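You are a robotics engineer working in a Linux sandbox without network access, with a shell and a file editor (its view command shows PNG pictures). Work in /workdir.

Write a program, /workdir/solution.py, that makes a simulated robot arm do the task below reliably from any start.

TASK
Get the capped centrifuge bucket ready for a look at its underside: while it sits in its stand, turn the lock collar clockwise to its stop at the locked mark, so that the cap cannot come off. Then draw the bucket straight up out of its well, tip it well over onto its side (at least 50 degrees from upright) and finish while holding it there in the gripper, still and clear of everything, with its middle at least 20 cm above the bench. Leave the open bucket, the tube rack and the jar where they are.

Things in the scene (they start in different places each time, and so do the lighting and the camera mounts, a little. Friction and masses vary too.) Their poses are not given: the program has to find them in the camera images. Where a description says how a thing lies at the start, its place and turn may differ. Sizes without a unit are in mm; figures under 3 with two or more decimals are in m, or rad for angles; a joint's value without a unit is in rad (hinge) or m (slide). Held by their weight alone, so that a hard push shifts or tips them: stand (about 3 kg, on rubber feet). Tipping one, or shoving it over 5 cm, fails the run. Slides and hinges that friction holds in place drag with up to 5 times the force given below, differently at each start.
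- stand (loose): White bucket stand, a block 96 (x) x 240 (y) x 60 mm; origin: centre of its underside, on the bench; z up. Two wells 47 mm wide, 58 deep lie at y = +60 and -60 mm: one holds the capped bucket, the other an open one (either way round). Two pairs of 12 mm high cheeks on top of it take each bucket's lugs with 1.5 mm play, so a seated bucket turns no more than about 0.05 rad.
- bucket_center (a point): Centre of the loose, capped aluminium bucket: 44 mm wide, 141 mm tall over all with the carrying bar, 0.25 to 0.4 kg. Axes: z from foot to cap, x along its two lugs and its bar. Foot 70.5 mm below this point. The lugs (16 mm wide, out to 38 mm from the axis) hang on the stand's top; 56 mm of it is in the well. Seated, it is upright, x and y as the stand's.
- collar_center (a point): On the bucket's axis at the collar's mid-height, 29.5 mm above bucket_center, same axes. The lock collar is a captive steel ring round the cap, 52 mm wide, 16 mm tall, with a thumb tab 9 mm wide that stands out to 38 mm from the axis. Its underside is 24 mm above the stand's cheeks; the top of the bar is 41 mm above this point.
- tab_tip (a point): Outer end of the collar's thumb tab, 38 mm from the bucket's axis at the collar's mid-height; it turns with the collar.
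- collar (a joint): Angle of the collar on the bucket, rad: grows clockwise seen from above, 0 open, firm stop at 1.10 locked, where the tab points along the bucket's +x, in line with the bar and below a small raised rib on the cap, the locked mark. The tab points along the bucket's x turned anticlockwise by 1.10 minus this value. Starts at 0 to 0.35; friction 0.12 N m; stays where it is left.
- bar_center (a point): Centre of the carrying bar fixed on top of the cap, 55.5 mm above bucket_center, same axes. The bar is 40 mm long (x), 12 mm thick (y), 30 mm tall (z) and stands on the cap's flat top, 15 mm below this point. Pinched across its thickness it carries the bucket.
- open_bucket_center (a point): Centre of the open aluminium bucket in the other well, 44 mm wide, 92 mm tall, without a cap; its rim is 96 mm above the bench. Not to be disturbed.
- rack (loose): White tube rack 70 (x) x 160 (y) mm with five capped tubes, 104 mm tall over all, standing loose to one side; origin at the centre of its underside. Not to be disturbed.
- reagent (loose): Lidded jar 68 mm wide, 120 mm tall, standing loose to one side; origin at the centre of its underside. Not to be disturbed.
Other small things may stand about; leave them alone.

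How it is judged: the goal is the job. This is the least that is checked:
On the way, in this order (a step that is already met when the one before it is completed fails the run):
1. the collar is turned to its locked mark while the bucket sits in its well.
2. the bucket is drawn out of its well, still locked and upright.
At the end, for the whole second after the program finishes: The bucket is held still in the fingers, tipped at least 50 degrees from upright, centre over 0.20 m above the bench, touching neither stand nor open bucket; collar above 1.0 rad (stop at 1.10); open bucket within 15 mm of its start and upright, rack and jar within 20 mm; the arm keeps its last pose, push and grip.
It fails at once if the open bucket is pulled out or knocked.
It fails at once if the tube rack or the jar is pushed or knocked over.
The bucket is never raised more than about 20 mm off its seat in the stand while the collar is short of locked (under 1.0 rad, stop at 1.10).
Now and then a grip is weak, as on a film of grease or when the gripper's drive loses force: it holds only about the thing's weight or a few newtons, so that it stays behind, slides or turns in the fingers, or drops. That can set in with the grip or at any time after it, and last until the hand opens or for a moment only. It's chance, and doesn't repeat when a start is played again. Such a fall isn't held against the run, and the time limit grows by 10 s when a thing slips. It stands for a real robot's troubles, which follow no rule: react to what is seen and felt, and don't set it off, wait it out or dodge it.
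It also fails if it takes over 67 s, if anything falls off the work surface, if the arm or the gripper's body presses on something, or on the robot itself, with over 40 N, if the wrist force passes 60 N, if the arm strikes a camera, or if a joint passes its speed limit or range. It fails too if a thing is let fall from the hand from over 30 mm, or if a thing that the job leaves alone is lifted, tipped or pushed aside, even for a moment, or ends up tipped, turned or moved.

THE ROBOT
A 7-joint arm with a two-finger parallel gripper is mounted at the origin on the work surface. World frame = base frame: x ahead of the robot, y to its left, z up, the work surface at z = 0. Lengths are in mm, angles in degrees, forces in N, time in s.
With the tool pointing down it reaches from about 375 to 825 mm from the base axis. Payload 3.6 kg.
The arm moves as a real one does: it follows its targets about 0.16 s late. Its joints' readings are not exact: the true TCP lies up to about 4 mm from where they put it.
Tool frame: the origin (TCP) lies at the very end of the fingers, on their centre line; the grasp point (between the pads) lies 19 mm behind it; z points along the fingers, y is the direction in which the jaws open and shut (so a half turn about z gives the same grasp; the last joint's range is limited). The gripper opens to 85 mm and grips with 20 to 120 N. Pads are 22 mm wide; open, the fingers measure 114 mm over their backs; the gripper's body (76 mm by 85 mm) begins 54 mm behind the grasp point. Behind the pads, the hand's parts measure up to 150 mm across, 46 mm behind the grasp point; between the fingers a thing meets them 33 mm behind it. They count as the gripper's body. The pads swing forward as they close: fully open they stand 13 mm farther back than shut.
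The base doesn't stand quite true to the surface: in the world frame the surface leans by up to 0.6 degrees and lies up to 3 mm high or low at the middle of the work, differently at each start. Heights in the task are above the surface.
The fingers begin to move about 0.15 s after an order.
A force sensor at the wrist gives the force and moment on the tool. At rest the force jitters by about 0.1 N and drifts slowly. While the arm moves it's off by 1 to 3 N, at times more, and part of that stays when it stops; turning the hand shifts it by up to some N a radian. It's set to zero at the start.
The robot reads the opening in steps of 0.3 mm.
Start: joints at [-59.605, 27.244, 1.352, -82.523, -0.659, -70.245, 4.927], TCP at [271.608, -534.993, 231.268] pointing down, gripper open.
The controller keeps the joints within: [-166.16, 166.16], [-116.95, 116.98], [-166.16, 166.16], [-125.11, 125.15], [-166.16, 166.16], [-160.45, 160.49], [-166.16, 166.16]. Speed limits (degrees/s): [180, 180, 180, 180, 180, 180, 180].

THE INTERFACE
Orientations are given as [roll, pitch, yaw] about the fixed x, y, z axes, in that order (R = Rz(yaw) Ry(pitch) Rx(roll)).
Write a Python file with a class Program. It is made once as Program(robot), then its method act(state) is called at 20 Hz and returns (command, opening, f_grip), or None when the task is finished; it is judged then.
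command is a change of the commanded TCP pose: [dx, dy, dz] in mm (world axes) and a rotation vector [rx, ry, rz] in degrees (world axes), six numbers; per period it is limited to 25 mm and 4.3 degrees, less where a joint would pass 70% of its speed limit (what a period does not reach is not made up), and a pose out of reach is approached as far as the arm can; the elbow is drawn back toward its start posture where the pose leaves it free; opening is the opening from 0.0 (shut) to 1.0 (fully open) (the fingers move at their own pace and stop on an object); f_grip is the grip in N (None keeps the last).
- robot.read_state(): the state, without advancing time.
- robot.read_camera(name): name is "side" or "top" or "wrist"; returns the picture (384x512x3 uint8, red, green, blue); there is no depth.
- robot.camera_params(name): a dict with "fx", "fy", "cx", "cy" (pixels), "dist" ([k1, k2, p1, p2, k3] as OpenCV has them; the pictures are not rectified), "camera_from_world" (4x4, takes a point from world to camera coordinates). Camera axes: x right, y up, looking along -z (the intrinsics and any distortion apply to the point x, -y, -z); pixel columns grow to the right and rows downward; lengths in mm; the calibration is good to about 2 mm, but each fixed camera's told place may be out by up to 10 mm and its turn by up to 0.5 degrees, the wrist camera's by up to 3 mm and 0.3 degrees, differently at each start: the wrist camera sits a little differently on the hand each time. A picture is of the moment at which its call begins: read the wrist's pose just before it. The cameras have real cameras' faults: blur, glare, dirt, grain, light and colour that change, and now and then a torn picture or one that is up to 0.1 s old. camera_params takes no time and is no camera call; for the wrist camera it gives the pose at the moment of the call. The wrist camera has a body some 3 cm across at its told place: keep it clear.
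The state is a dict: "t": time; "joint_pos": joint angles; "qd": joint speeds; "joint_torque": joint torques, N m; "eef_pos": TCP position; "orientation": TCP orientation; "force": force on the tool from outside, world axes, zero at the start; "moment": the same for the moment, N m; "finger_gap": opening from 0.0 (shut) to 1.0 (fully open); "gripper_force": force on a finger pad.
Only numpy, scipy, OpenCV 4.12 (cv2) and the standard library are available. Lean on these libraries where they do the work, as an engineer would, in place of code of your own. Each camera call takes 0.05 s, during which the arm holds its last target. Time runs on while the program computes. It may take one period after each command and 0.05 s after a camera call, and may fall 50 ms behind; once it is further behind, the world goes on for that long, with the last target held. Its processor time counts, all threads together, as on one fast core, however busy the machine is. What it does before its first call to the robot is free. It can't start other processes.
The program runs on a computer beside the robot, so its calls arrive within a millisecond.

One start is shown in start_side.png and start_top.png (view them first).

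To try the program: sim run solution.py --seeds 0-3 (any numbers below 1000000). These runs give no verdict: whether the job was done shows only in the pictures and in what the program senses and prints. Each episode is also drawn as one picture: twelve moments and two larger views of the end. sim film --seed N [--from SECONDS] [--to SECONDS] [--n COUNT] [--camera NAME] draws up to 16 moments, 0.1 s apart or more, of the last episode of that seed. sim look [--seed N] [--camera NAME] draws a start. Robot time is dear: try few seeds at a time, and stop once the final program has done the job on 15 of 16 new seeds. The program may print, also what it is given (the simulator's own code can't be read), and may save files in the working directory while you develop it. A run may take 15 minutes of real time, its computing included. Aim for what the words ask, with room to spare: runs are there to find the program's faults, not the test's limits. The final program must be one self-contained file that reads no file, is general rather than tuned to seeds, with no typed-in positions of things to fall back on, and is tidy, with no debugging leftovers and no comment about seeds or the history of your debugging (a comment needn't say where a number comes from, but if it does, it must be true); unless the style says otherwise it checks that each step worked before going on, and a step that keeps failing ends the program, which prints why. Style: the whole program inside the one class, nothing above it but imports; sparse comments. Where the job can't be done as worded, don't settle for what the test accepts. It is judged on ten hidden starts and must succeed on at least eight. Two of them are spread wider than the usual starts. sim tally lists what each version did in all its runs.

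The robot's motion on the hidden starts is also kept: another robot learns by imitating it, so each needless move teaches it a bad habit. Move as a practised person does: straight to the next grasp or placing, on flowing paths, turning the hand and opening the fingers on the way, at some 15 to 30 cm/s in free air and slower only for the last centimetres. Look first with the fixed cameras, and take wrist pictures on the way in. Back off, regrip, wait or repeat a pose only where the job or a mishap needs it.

View /workdir/start_side.png

View /workdir/start_top.png

```bash
cd /workdir; ls -la; sim --help; sim run --help; sim look --help; nproc; python3 -c "import cv2,scipy;print(cv2.__version__,scipy.__version__)"
```

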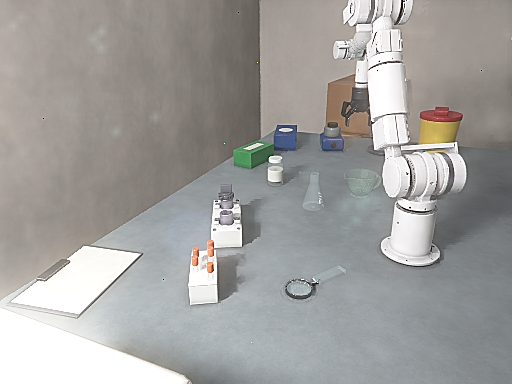

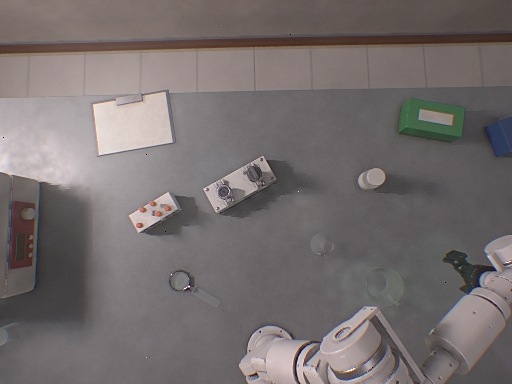

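```text
total 472
drwxr-xr-x  3 agent agent   4096 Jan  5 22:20 .
drwxr-xr-x 23 root  root    4096 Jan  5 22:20 ..
drwxr-xr-x  2 agent agent   4096 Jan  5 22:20 pics
-rw-r--r--  1 agent agent 232170 Jan  1  1970 start_side.png
-rw-r--r--  1 agent agent 236046 Jan  1  1970 start_top.png
usage: sim [-h] {run,look,film,tally} ...

positional arguments:
  {run,look,film,tally}

options:
  -h, --help            show this help message and exit
usage: sim run [-h] [--seeds SEEDS] [--film] program

positional arguments:
  program

options:
  -h, --help     show this help message and exit
  --seeds SEEDS
  --film
usage: sim look [-h] [--seed SEED] [--camera CAMERA]

options:
  -h, --help       show this help message and exit
  --seed SEED
  --camera CAMERA
4
4.12.0 1.16.1
```

```bash
cd /workdir; mkdir -p d; cat > probe0.py <<'E'
import numpy as np, cv2, pickle, time
class Program:
    def __init__(s, robot):
        s.r=robot
        st=robot.read_state(); print(st)
        d={'st':st}
        for n in ['top','side','wrist']:
            p=robot.camera_params(n); print(n,p)
            d[n]=(p,[robot.read_camera(n) for _ in range(3)])
        pickle.dump(d,open('d/p0_%d.pkl'%int(time.time()*1000),'wb'))
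    def act(s,st): return None
E
time sim run probe0.py --seeds 0; ls d pics; sim look --seed 1; sim look --seed 2 --camera top; sim tally
```

```text
seed 0: ran (1.75 s)
  peaks (forces smoothed over 0.04 s; joint_speed as a share of its limit): {'wrist_N': 0.06, 'joint_speed': 0.0}
  printed:
    {'t': 0.0, 'joint_pos': array([-59.3902331 ,  27.24673832,   1.52083252, -82.52966671,
            -0.46889103, -70.19257494,   4.8999851 ]), 'qd': array([ 3.40815889e-02, -5.90100264e-02,  8.89834349e-03, -5.03416320e-06,
            5.03298727e-02,  1.04198152e-01,  7.08638552e-03]), 'joint_torque': array([-1.30399580e-01, -4.81942414e+01, -2.31403583e+00,  1.90126159e+01,
           -1.21404120e+00,  9.50072308e-02,  8.54163340e-03]), 'eef_pos': array([ 276.04910046, -533.02185815,  230.88342838]), 'orientation': array([-1.79742528e+02, -1.87318397e-02, -6.27562021e+01]), 'force': array([0., 0., 0.]), 'moment': array([-0.00150088, -0.00097082, -0.00225756]), 'gripper_force': 0.0, 'finger_gap': 1.001662763466042}
    top {'fx': 345.12, 'fy': 344.74666666666667, 'cx': 263.21733333333333, 'cy': 191.98, 'dist': array([-5.457e-02,  6.415e-02,  2.800e-04, -1.000e-05, -2.073e-02]), 'camera_from_world': array([[-1.01869887e-02, -9.99940766e-01, -3.83273318e-03,
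            -1.10926045e+01],
           [ 9.95065220e-01, -1.05154947e-02,  9.86642373e-02,
            -5.58697862e+02],
           [-9.86986961e-02, -2.80872802e-03,  9.95113400e-01,
            -1.19105725e+03],
           [ 0.00000000e+00,  0.00000000e+00,  0.00000000e+00,
             1.00000000e+00]])}
    side {'fx': 400.16, 'fy': 400.16, 'cx': 253.18, 'cy': 190.7, 'dist': array([0.069, 0.   , 0.   , 0.   , 0.   ]), 'camera_from_world': array([[-8.93342986e-01, -4.49070612e-01,  1.65497630e-02,
             4.83118075e+02],
           [ 1.94955404e-01, -3.54119673e-01,  9.14653840e-01,
            -1.96807317e+02],
           [-4.04883563e-01,  8.20326059e-01,  4.03899069e-01,
            -1.21408779e+03],
           [ 0.00000000e+00,  0.00000000e+00,  0.00000000e+00,
             1.00000000e+00]])}
    wrist {'fx': 338.34666666666664, 'fy': 338.34666666666664, 'cx': 255.17999999999998, 'cy': 186.59333333333333, 'dist': array([0.0232, 0.    , 0.    , 0.    , 0.    ]), 'camera_from_world': array([[-8.89516795e-01, -4.56877276e-01, -4.79844276e-03,
            -1.77015611e+01],
           [ 4.35658831e-01, -8.44946916e-01, -3.10267776e-01,
            -5.30514119e+02],
           [ 1.37699867e-01, -2.78078882e-01,  9.50637093e-01,
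            -5.65810025e+02],
           [ 0.00000000e+00,  0.00000000e+00,  0.00000000e+00,
             1.00000000e+00]])}
1 run
d:
p0_1799187723895.pkl

pics:
picture: /workdir/pics/look_1.png
picture: /workdir/pics/look_2.png
version 1, probe0.py: 1 runs, on seeds 0; peak wrist force 0 N, highest fall 0 mm, largest shift of a thing to be left alone 0 mm
The program as it stands hasn't run.

real	0m4.440s
user	0m0.017s
sys	0m0.009s
```

```bash
cd /workdir; sim run probe0.py --seeds 1-11 | grep -E "^seed|eef_pos"; ls d; cat > v.py <<'E'
import pickle,glob,cv2,numpy as np
fs=sorted(glob.glob('d/p0_*'))
D=[pickle.load(open(f,'rb')) for f in fs]
for c in ['top','side','wrist']:
    im=[d[c][1][0] for d in D]
    cv2.imwrite('pics/all_%s.png'%c,np.vstack([np.hstack(im[i:i+3]) for i in range(0,12,3)])[...,::-1])
E
python3 v.py
```

View /workdir/pics/all_top.png

View /workdir/pics/all_side.png

```text
seed 1: ran (1.75 s)
           -1.19404667e+00,  5.03398363e-02,  8.59417696e-03]), 'eef_pos': array([ 271.09093317, -533.58538218,  229.60812712]), 'orientation': array([-179.76326776,    0.2166248 ,  -63.12914798]), 'force': array([0., 0., 0.]), 'moment': array([ 0.00222778, -0.00509706,  0.00150802]), 'gripper_force': 0.0, 'finger_gap': 1.001662763466042}
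seed 2: ran (1.75 s)
           -1.21954517e+00,  1.63587019e-01, -1.47169698e-03]), 'eef_pos': array([ 276.01162641, -533.17394705,  230.8845045 ]), 'orientation': array([-1.79745173e+02, -4.10071809e-02, -6.27854407e+01]), 'force': array([0., 0., 0.]), 'moment': array([ 0.00056106,  0.00292708, -0.0015942 ]), 'gripper_force': 0.0, 'finger_gap': 1.001662763466042}
seed 3: ran (1.75 s)
           -1.21854905e+00,  5.89459678e-02,  1.03538981e-02]), 'eef_pos': array([ 276.22906701, -533.25033072,  230.88206429]), 'orientation': array([-1.79738991e+02, -7.15110352e-02, -6.27996307e+01]), 'force': array([0., 0., 0.]), 'moment': array([-0.00148269, -0.0020612 , -0.00315194]), 'gripper_force': 0.0, 'finger_gap': 1.001662763466042}
seed 4: ran (1.75 s)
           -1.20430242e+00,  1.45364736e-01, -3.69105434e-03]), 'eef_pos': array([ 272.12669537, -535.26401173,  228.66569745]), 'orientation': array([-1.79751690e+02,  1.42789992e-01, -6.31310901e+01]), 'force': array([0., 0., 0.]), 'moment': array([ 0.00585446, -0.00420492,  0.00628702]), 'gripper_force': 0.0, 'finger_gap': 1.001662763466042}
seed 5: ran (1.75 s)
           -1.22087085e+00,  1.12347430e-01,  1.23491995e-02]), 'eef_pos': array([ 275.84745856, -532.89860508,  230.88427706]), 'orientation': array([-1.79749002e+02,  1.51317212e-02, -6.27844158e+01]), 'force': array([0., 0., 0.]), 'moment': array([-0.00049477,  0.00132434,  0.00212293]), 'gripper_force': 0.0, 'finger_gap': 1.001662763466042}
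seed 6: ran (1.75 s)
           -1.74034201e+00,  9.90138676e-02,  1.93127264e-03]), 'eef_pos': array([ 271.22252432, -535.66898612,  231.05498125]), 'orientation': array([-1.79917448e+02, -3.81421946e-02, -6.30605596e+01]), 'force': array([0., 0., 0.]), 'moment': array([0.00257563, 0.0009373 , 0.0011946 ]), 'gripper_force': 0.0, 'finger_gap': 1.001662763466042}
seed 7: ran (1.75 s)
           -1.21850378e+00,  8.76634043e-02,  9.23657237e-03]), 'eef_pos': array([ 275.93451898, -533.08092389,  230.86543599]), 'orientation': array([-1.79747060e+02, -2.02699966e-02, -6.28075775e+01]), 'force': array([0., 0., 0.]), 'moment': array([-0.00314401,  0.00210549,  0.00570392]), 'gripper_force': 0.0, 'finger_gap': 1.001662763466042}
seed 8: ran (1.75 s)
           -1.21520927e+00,  1.33826648e-01,  5.55745344e-04]), 'eef_pos': array([ 272.14607038, -535.33596158,  230.88858553]), 'orientation': array([-1.79738875e+02, -7.05554840e-02, -6.31365230e+01]), 'force': array([0., 0., 0.]), 'moment': array([-0.00064401,  0.00346383, -0.00368387]), 'gripper_force': 0.0, 'finger_gap': 1.001662763466042}
seed 9: ran (1.75 s)
           -1.21109007e+00,  8.88603482e-02, -4.67129977e-03]), 'eef_pos': array([ 271.16476421, -533.72078481,  229.63899881]), 'orientation': array([-179.76174516,    0.1885896 ,  -63.11593475]), 'force': array([0., 0., 0.]), 'moment': array([ 0.00122452,  0.00361987, -0.00021064]), 'gripper_force': 0.0, 'finger_gap': 1.001662763466042}
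seed 10: ran (1.75 s)
           -1.19108362e+00,  1.08931785e-01, -4.65548996e-03]), 'eef_pos': array([ 271.88246727, -534.90826095,  228.66678431]), 'orientation': array([-179.75955922,    0.22029948,  -63.13881001]), 'force': array([0., 0., 0.]), 'moment': array([ 0.00358551, -0.00364825,  0.00292278]), 'gripper_force': 0.0, 'finger_gap': 1.001662763466042}
seed 11: ran (1.75 s)
           -1.20773942e+00,  2.83701235e-03,  4.48487983e-03]), 'eef_pos': array([ 272.64962536, -533.32570188,  227.42374234]), 'orientation': array([-179.77004562,    0.32708501,  -62.99086234]), 'force': array([0., 0., 0.]), 'moment': array([ 0.0007109 , -0.00533566, -0.00364071]), 'gripper_force': 0.0, 'finger_gap': 1.001662763466042}
p0_1799187723895.pkl
p0_1799187740052.pkl
p0_1799187740063.pkl
p0_1799187740633.pkl
p0_1799187740641.pkl
p0_1799187745272.pkl
p0_1799187745321.pkl
p0_1799187745981.pkl
p0_1799187746475.pkl
p0_1799187750109.pkl
p0_1799187750413.pkl
p0_1799187750934.pkl
```

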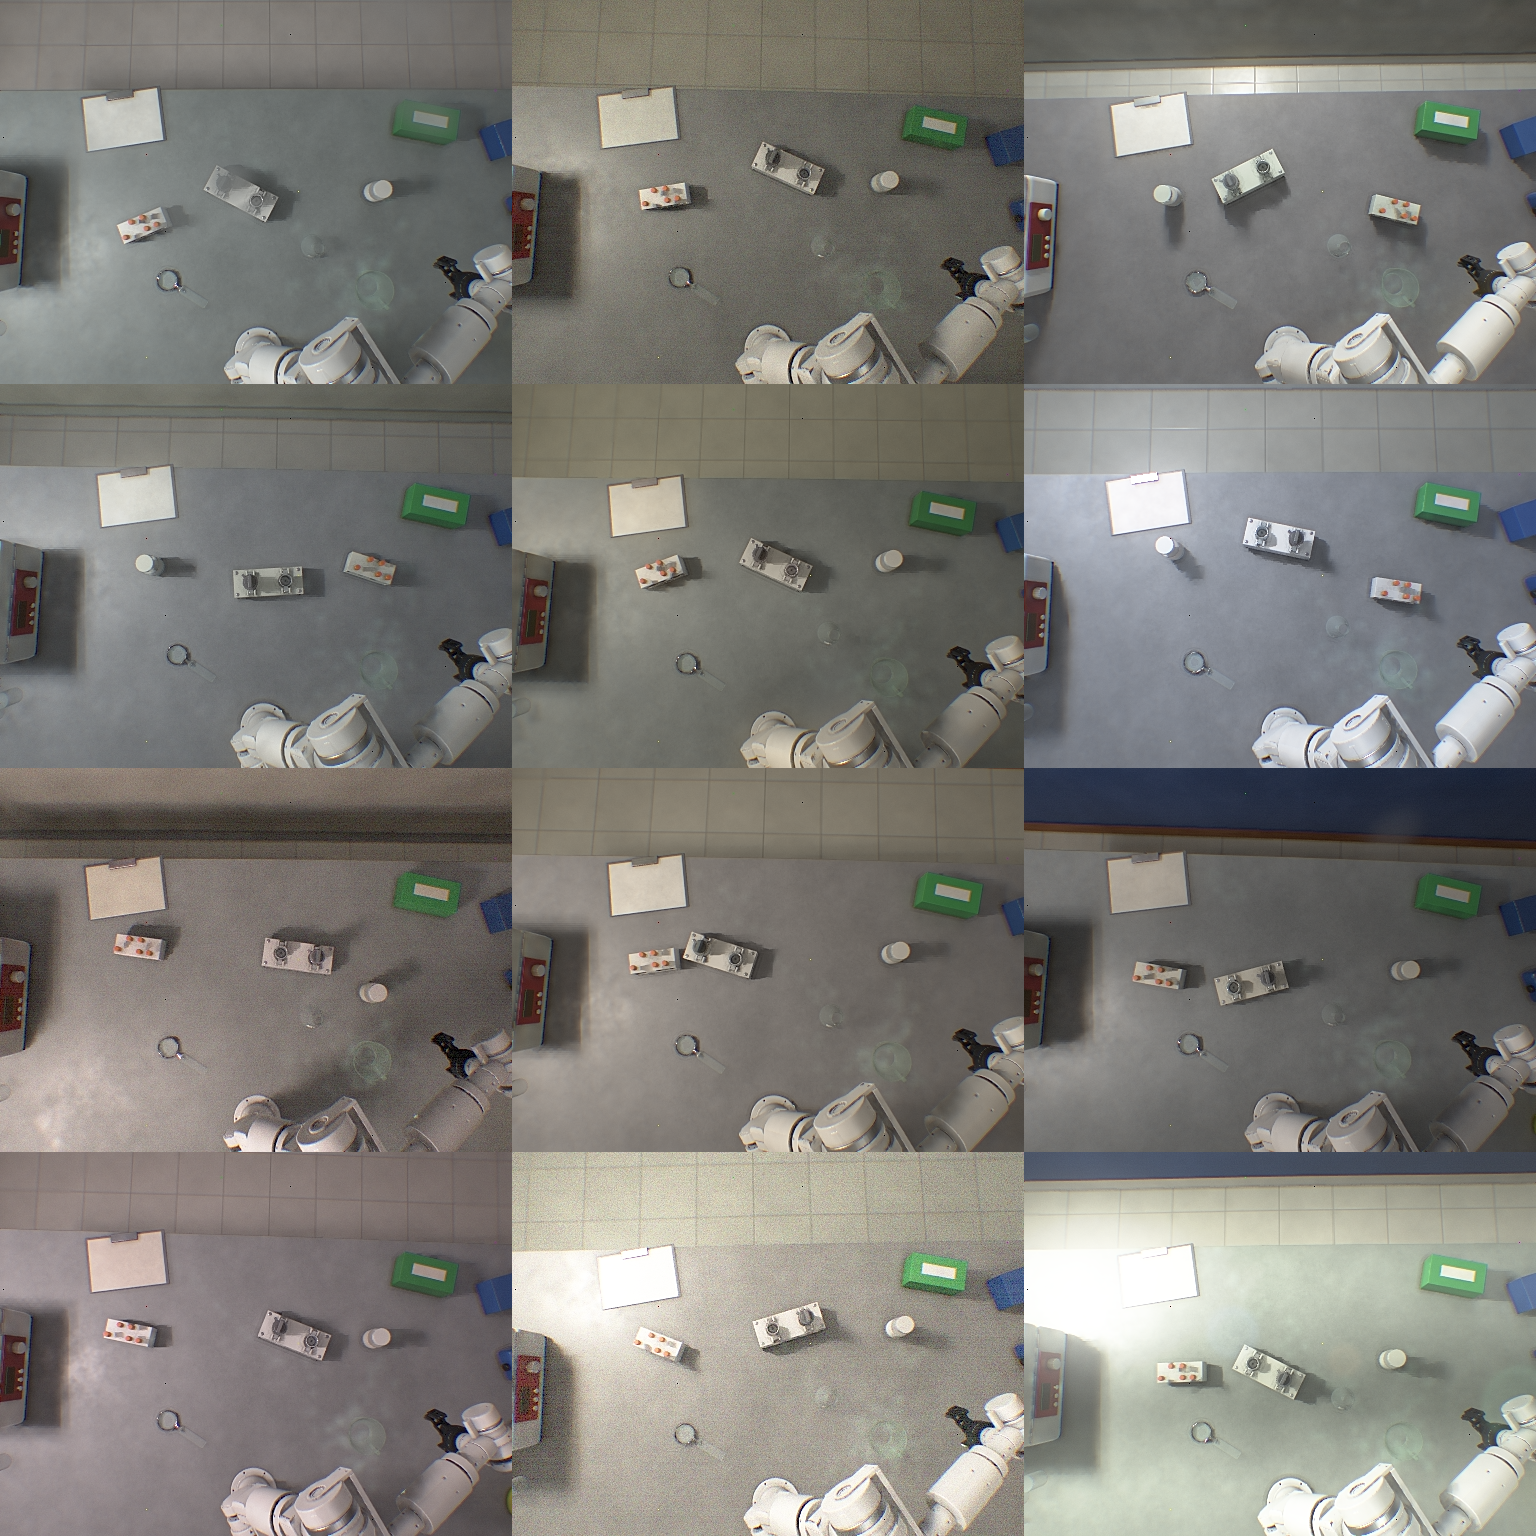

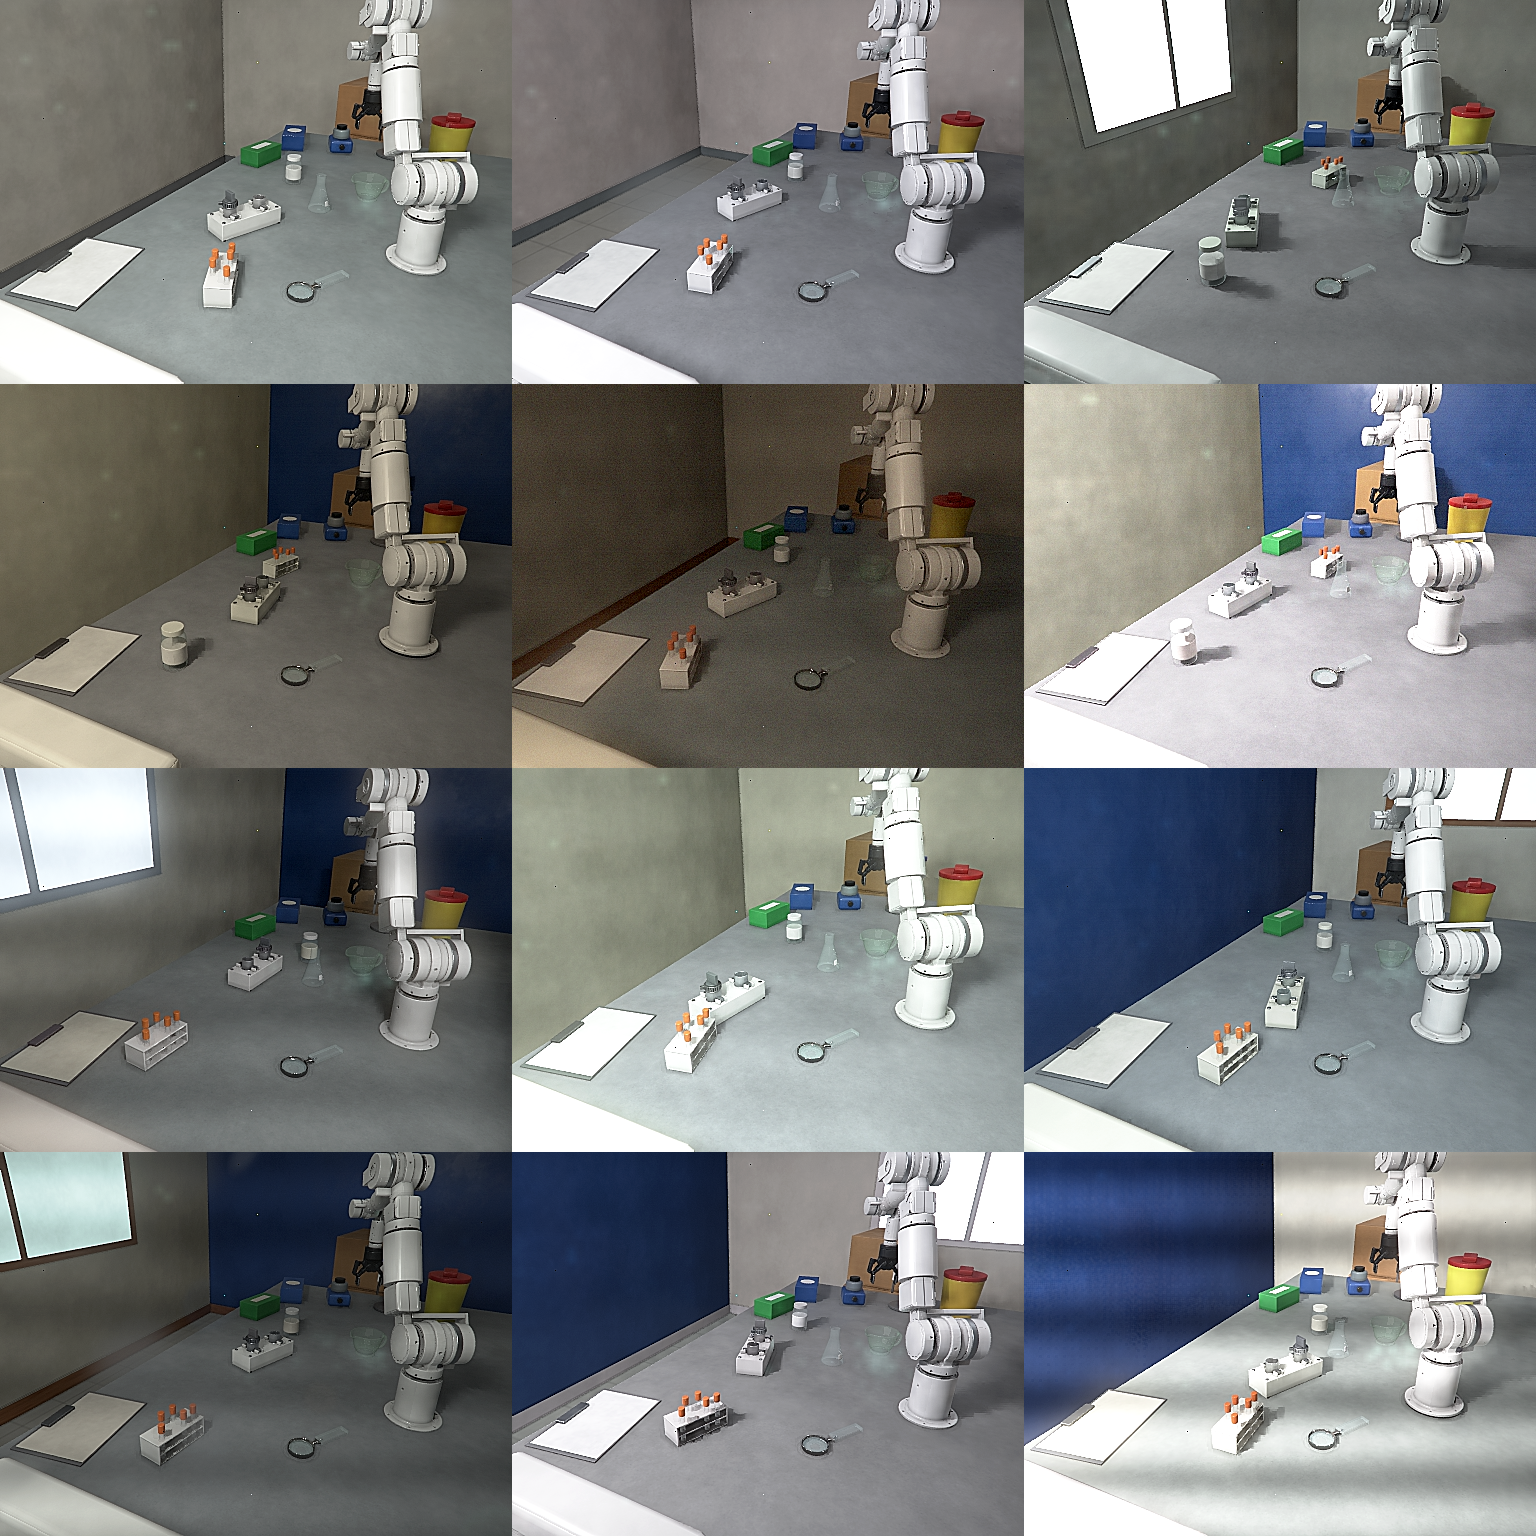

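```bash
cd /workdir; cat > v.py <<'E'
import pickle,glob,cv2,numpy as np
from scipy.spatial.transform import Rotation as R
fs=sorted(glob.glob('d/p0_*'))
D=[pickle.load(open(f,'rb')) for f in fs]
C=[(241,194),(277,168),(224,176),(268,198),(264,181),(256,154),(298,187),(208,187),(226,214),(295,183),(277,173),(245,220)]
im=[cv2.resize(d['top'][1][0][c[1]-40:c[1]+40,c[0]-50:c[0]+50],None,fx=5,fy=5,interpolation=cv2.INTER_CUBIC) for d,c in zip(D,C)]
cv2.imwrite('pics/z.png',np.vstack([np.hstack(im[i:i+3]) for i in range(0,12,3)])[...,::-1])
np.set_printoptions(precision=3,suppress=True)
for d in D[:4]:
    st=d['st'];T=np.eye(4);T[:3,:3]=R.from_euler('xyz',st['orientation'],degrees=True).as_matrix();T[:3,3]=st['eef_pos']
    print(np.linalg.inv(T)@np.linalg.inv(d['wrist'][0]['camera_from_world']))
    print(np.linalg.inv(d['top'][0]['camera_from_world'])[:3,3],np.linalg.inv(d['side'][0]['camera_from_world'])[:3,3])
E
python3 v.py
```

View /workdir/pics/z.png

View /workdir/pics/all_wrist.png

```text
[[  -0.001    0.951    0.311   79.652]
 [   1.       0.001    0.001   20.958]
 [   0.       0.311   -0.951 -142.38 ]
 [   0.       0.       0.       1.   ]]
[ 438.272  -20.312 1240.318] [ -21.605 1143.209  662.384]
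[[  -0.001    0.951    0.311   79.639]
 [   1.       0.001    0.001   20.913]
 [   0.       0.311   -0.951 -142.386]
 [   0.       0.       0.       1.   ]]
[ 427.261    4.125 1266.873] [ -25.457 1161.846  698.612]
[[  -0.001    0.951    0.311   79.621]
 [   1.       0.001    0.001   20.957]
 [   0.       0.311   -0.951 -142.354]
 [   0.       0.       0.       1.   ]]
[ 425.125   -0.956 1257.102] [ -16.84  1161.497  673.058]
[[  -0.001    0.951    0.311   79.645]
 [   1.       0.001    0.001   21.007]
 [   0.       0.311   -0.951 -142.383]
 [   0.       0.       0.       1.   ]]
[ 430.562   -6.471 1262.025] [ -48.745 1172.686  651.005]
```

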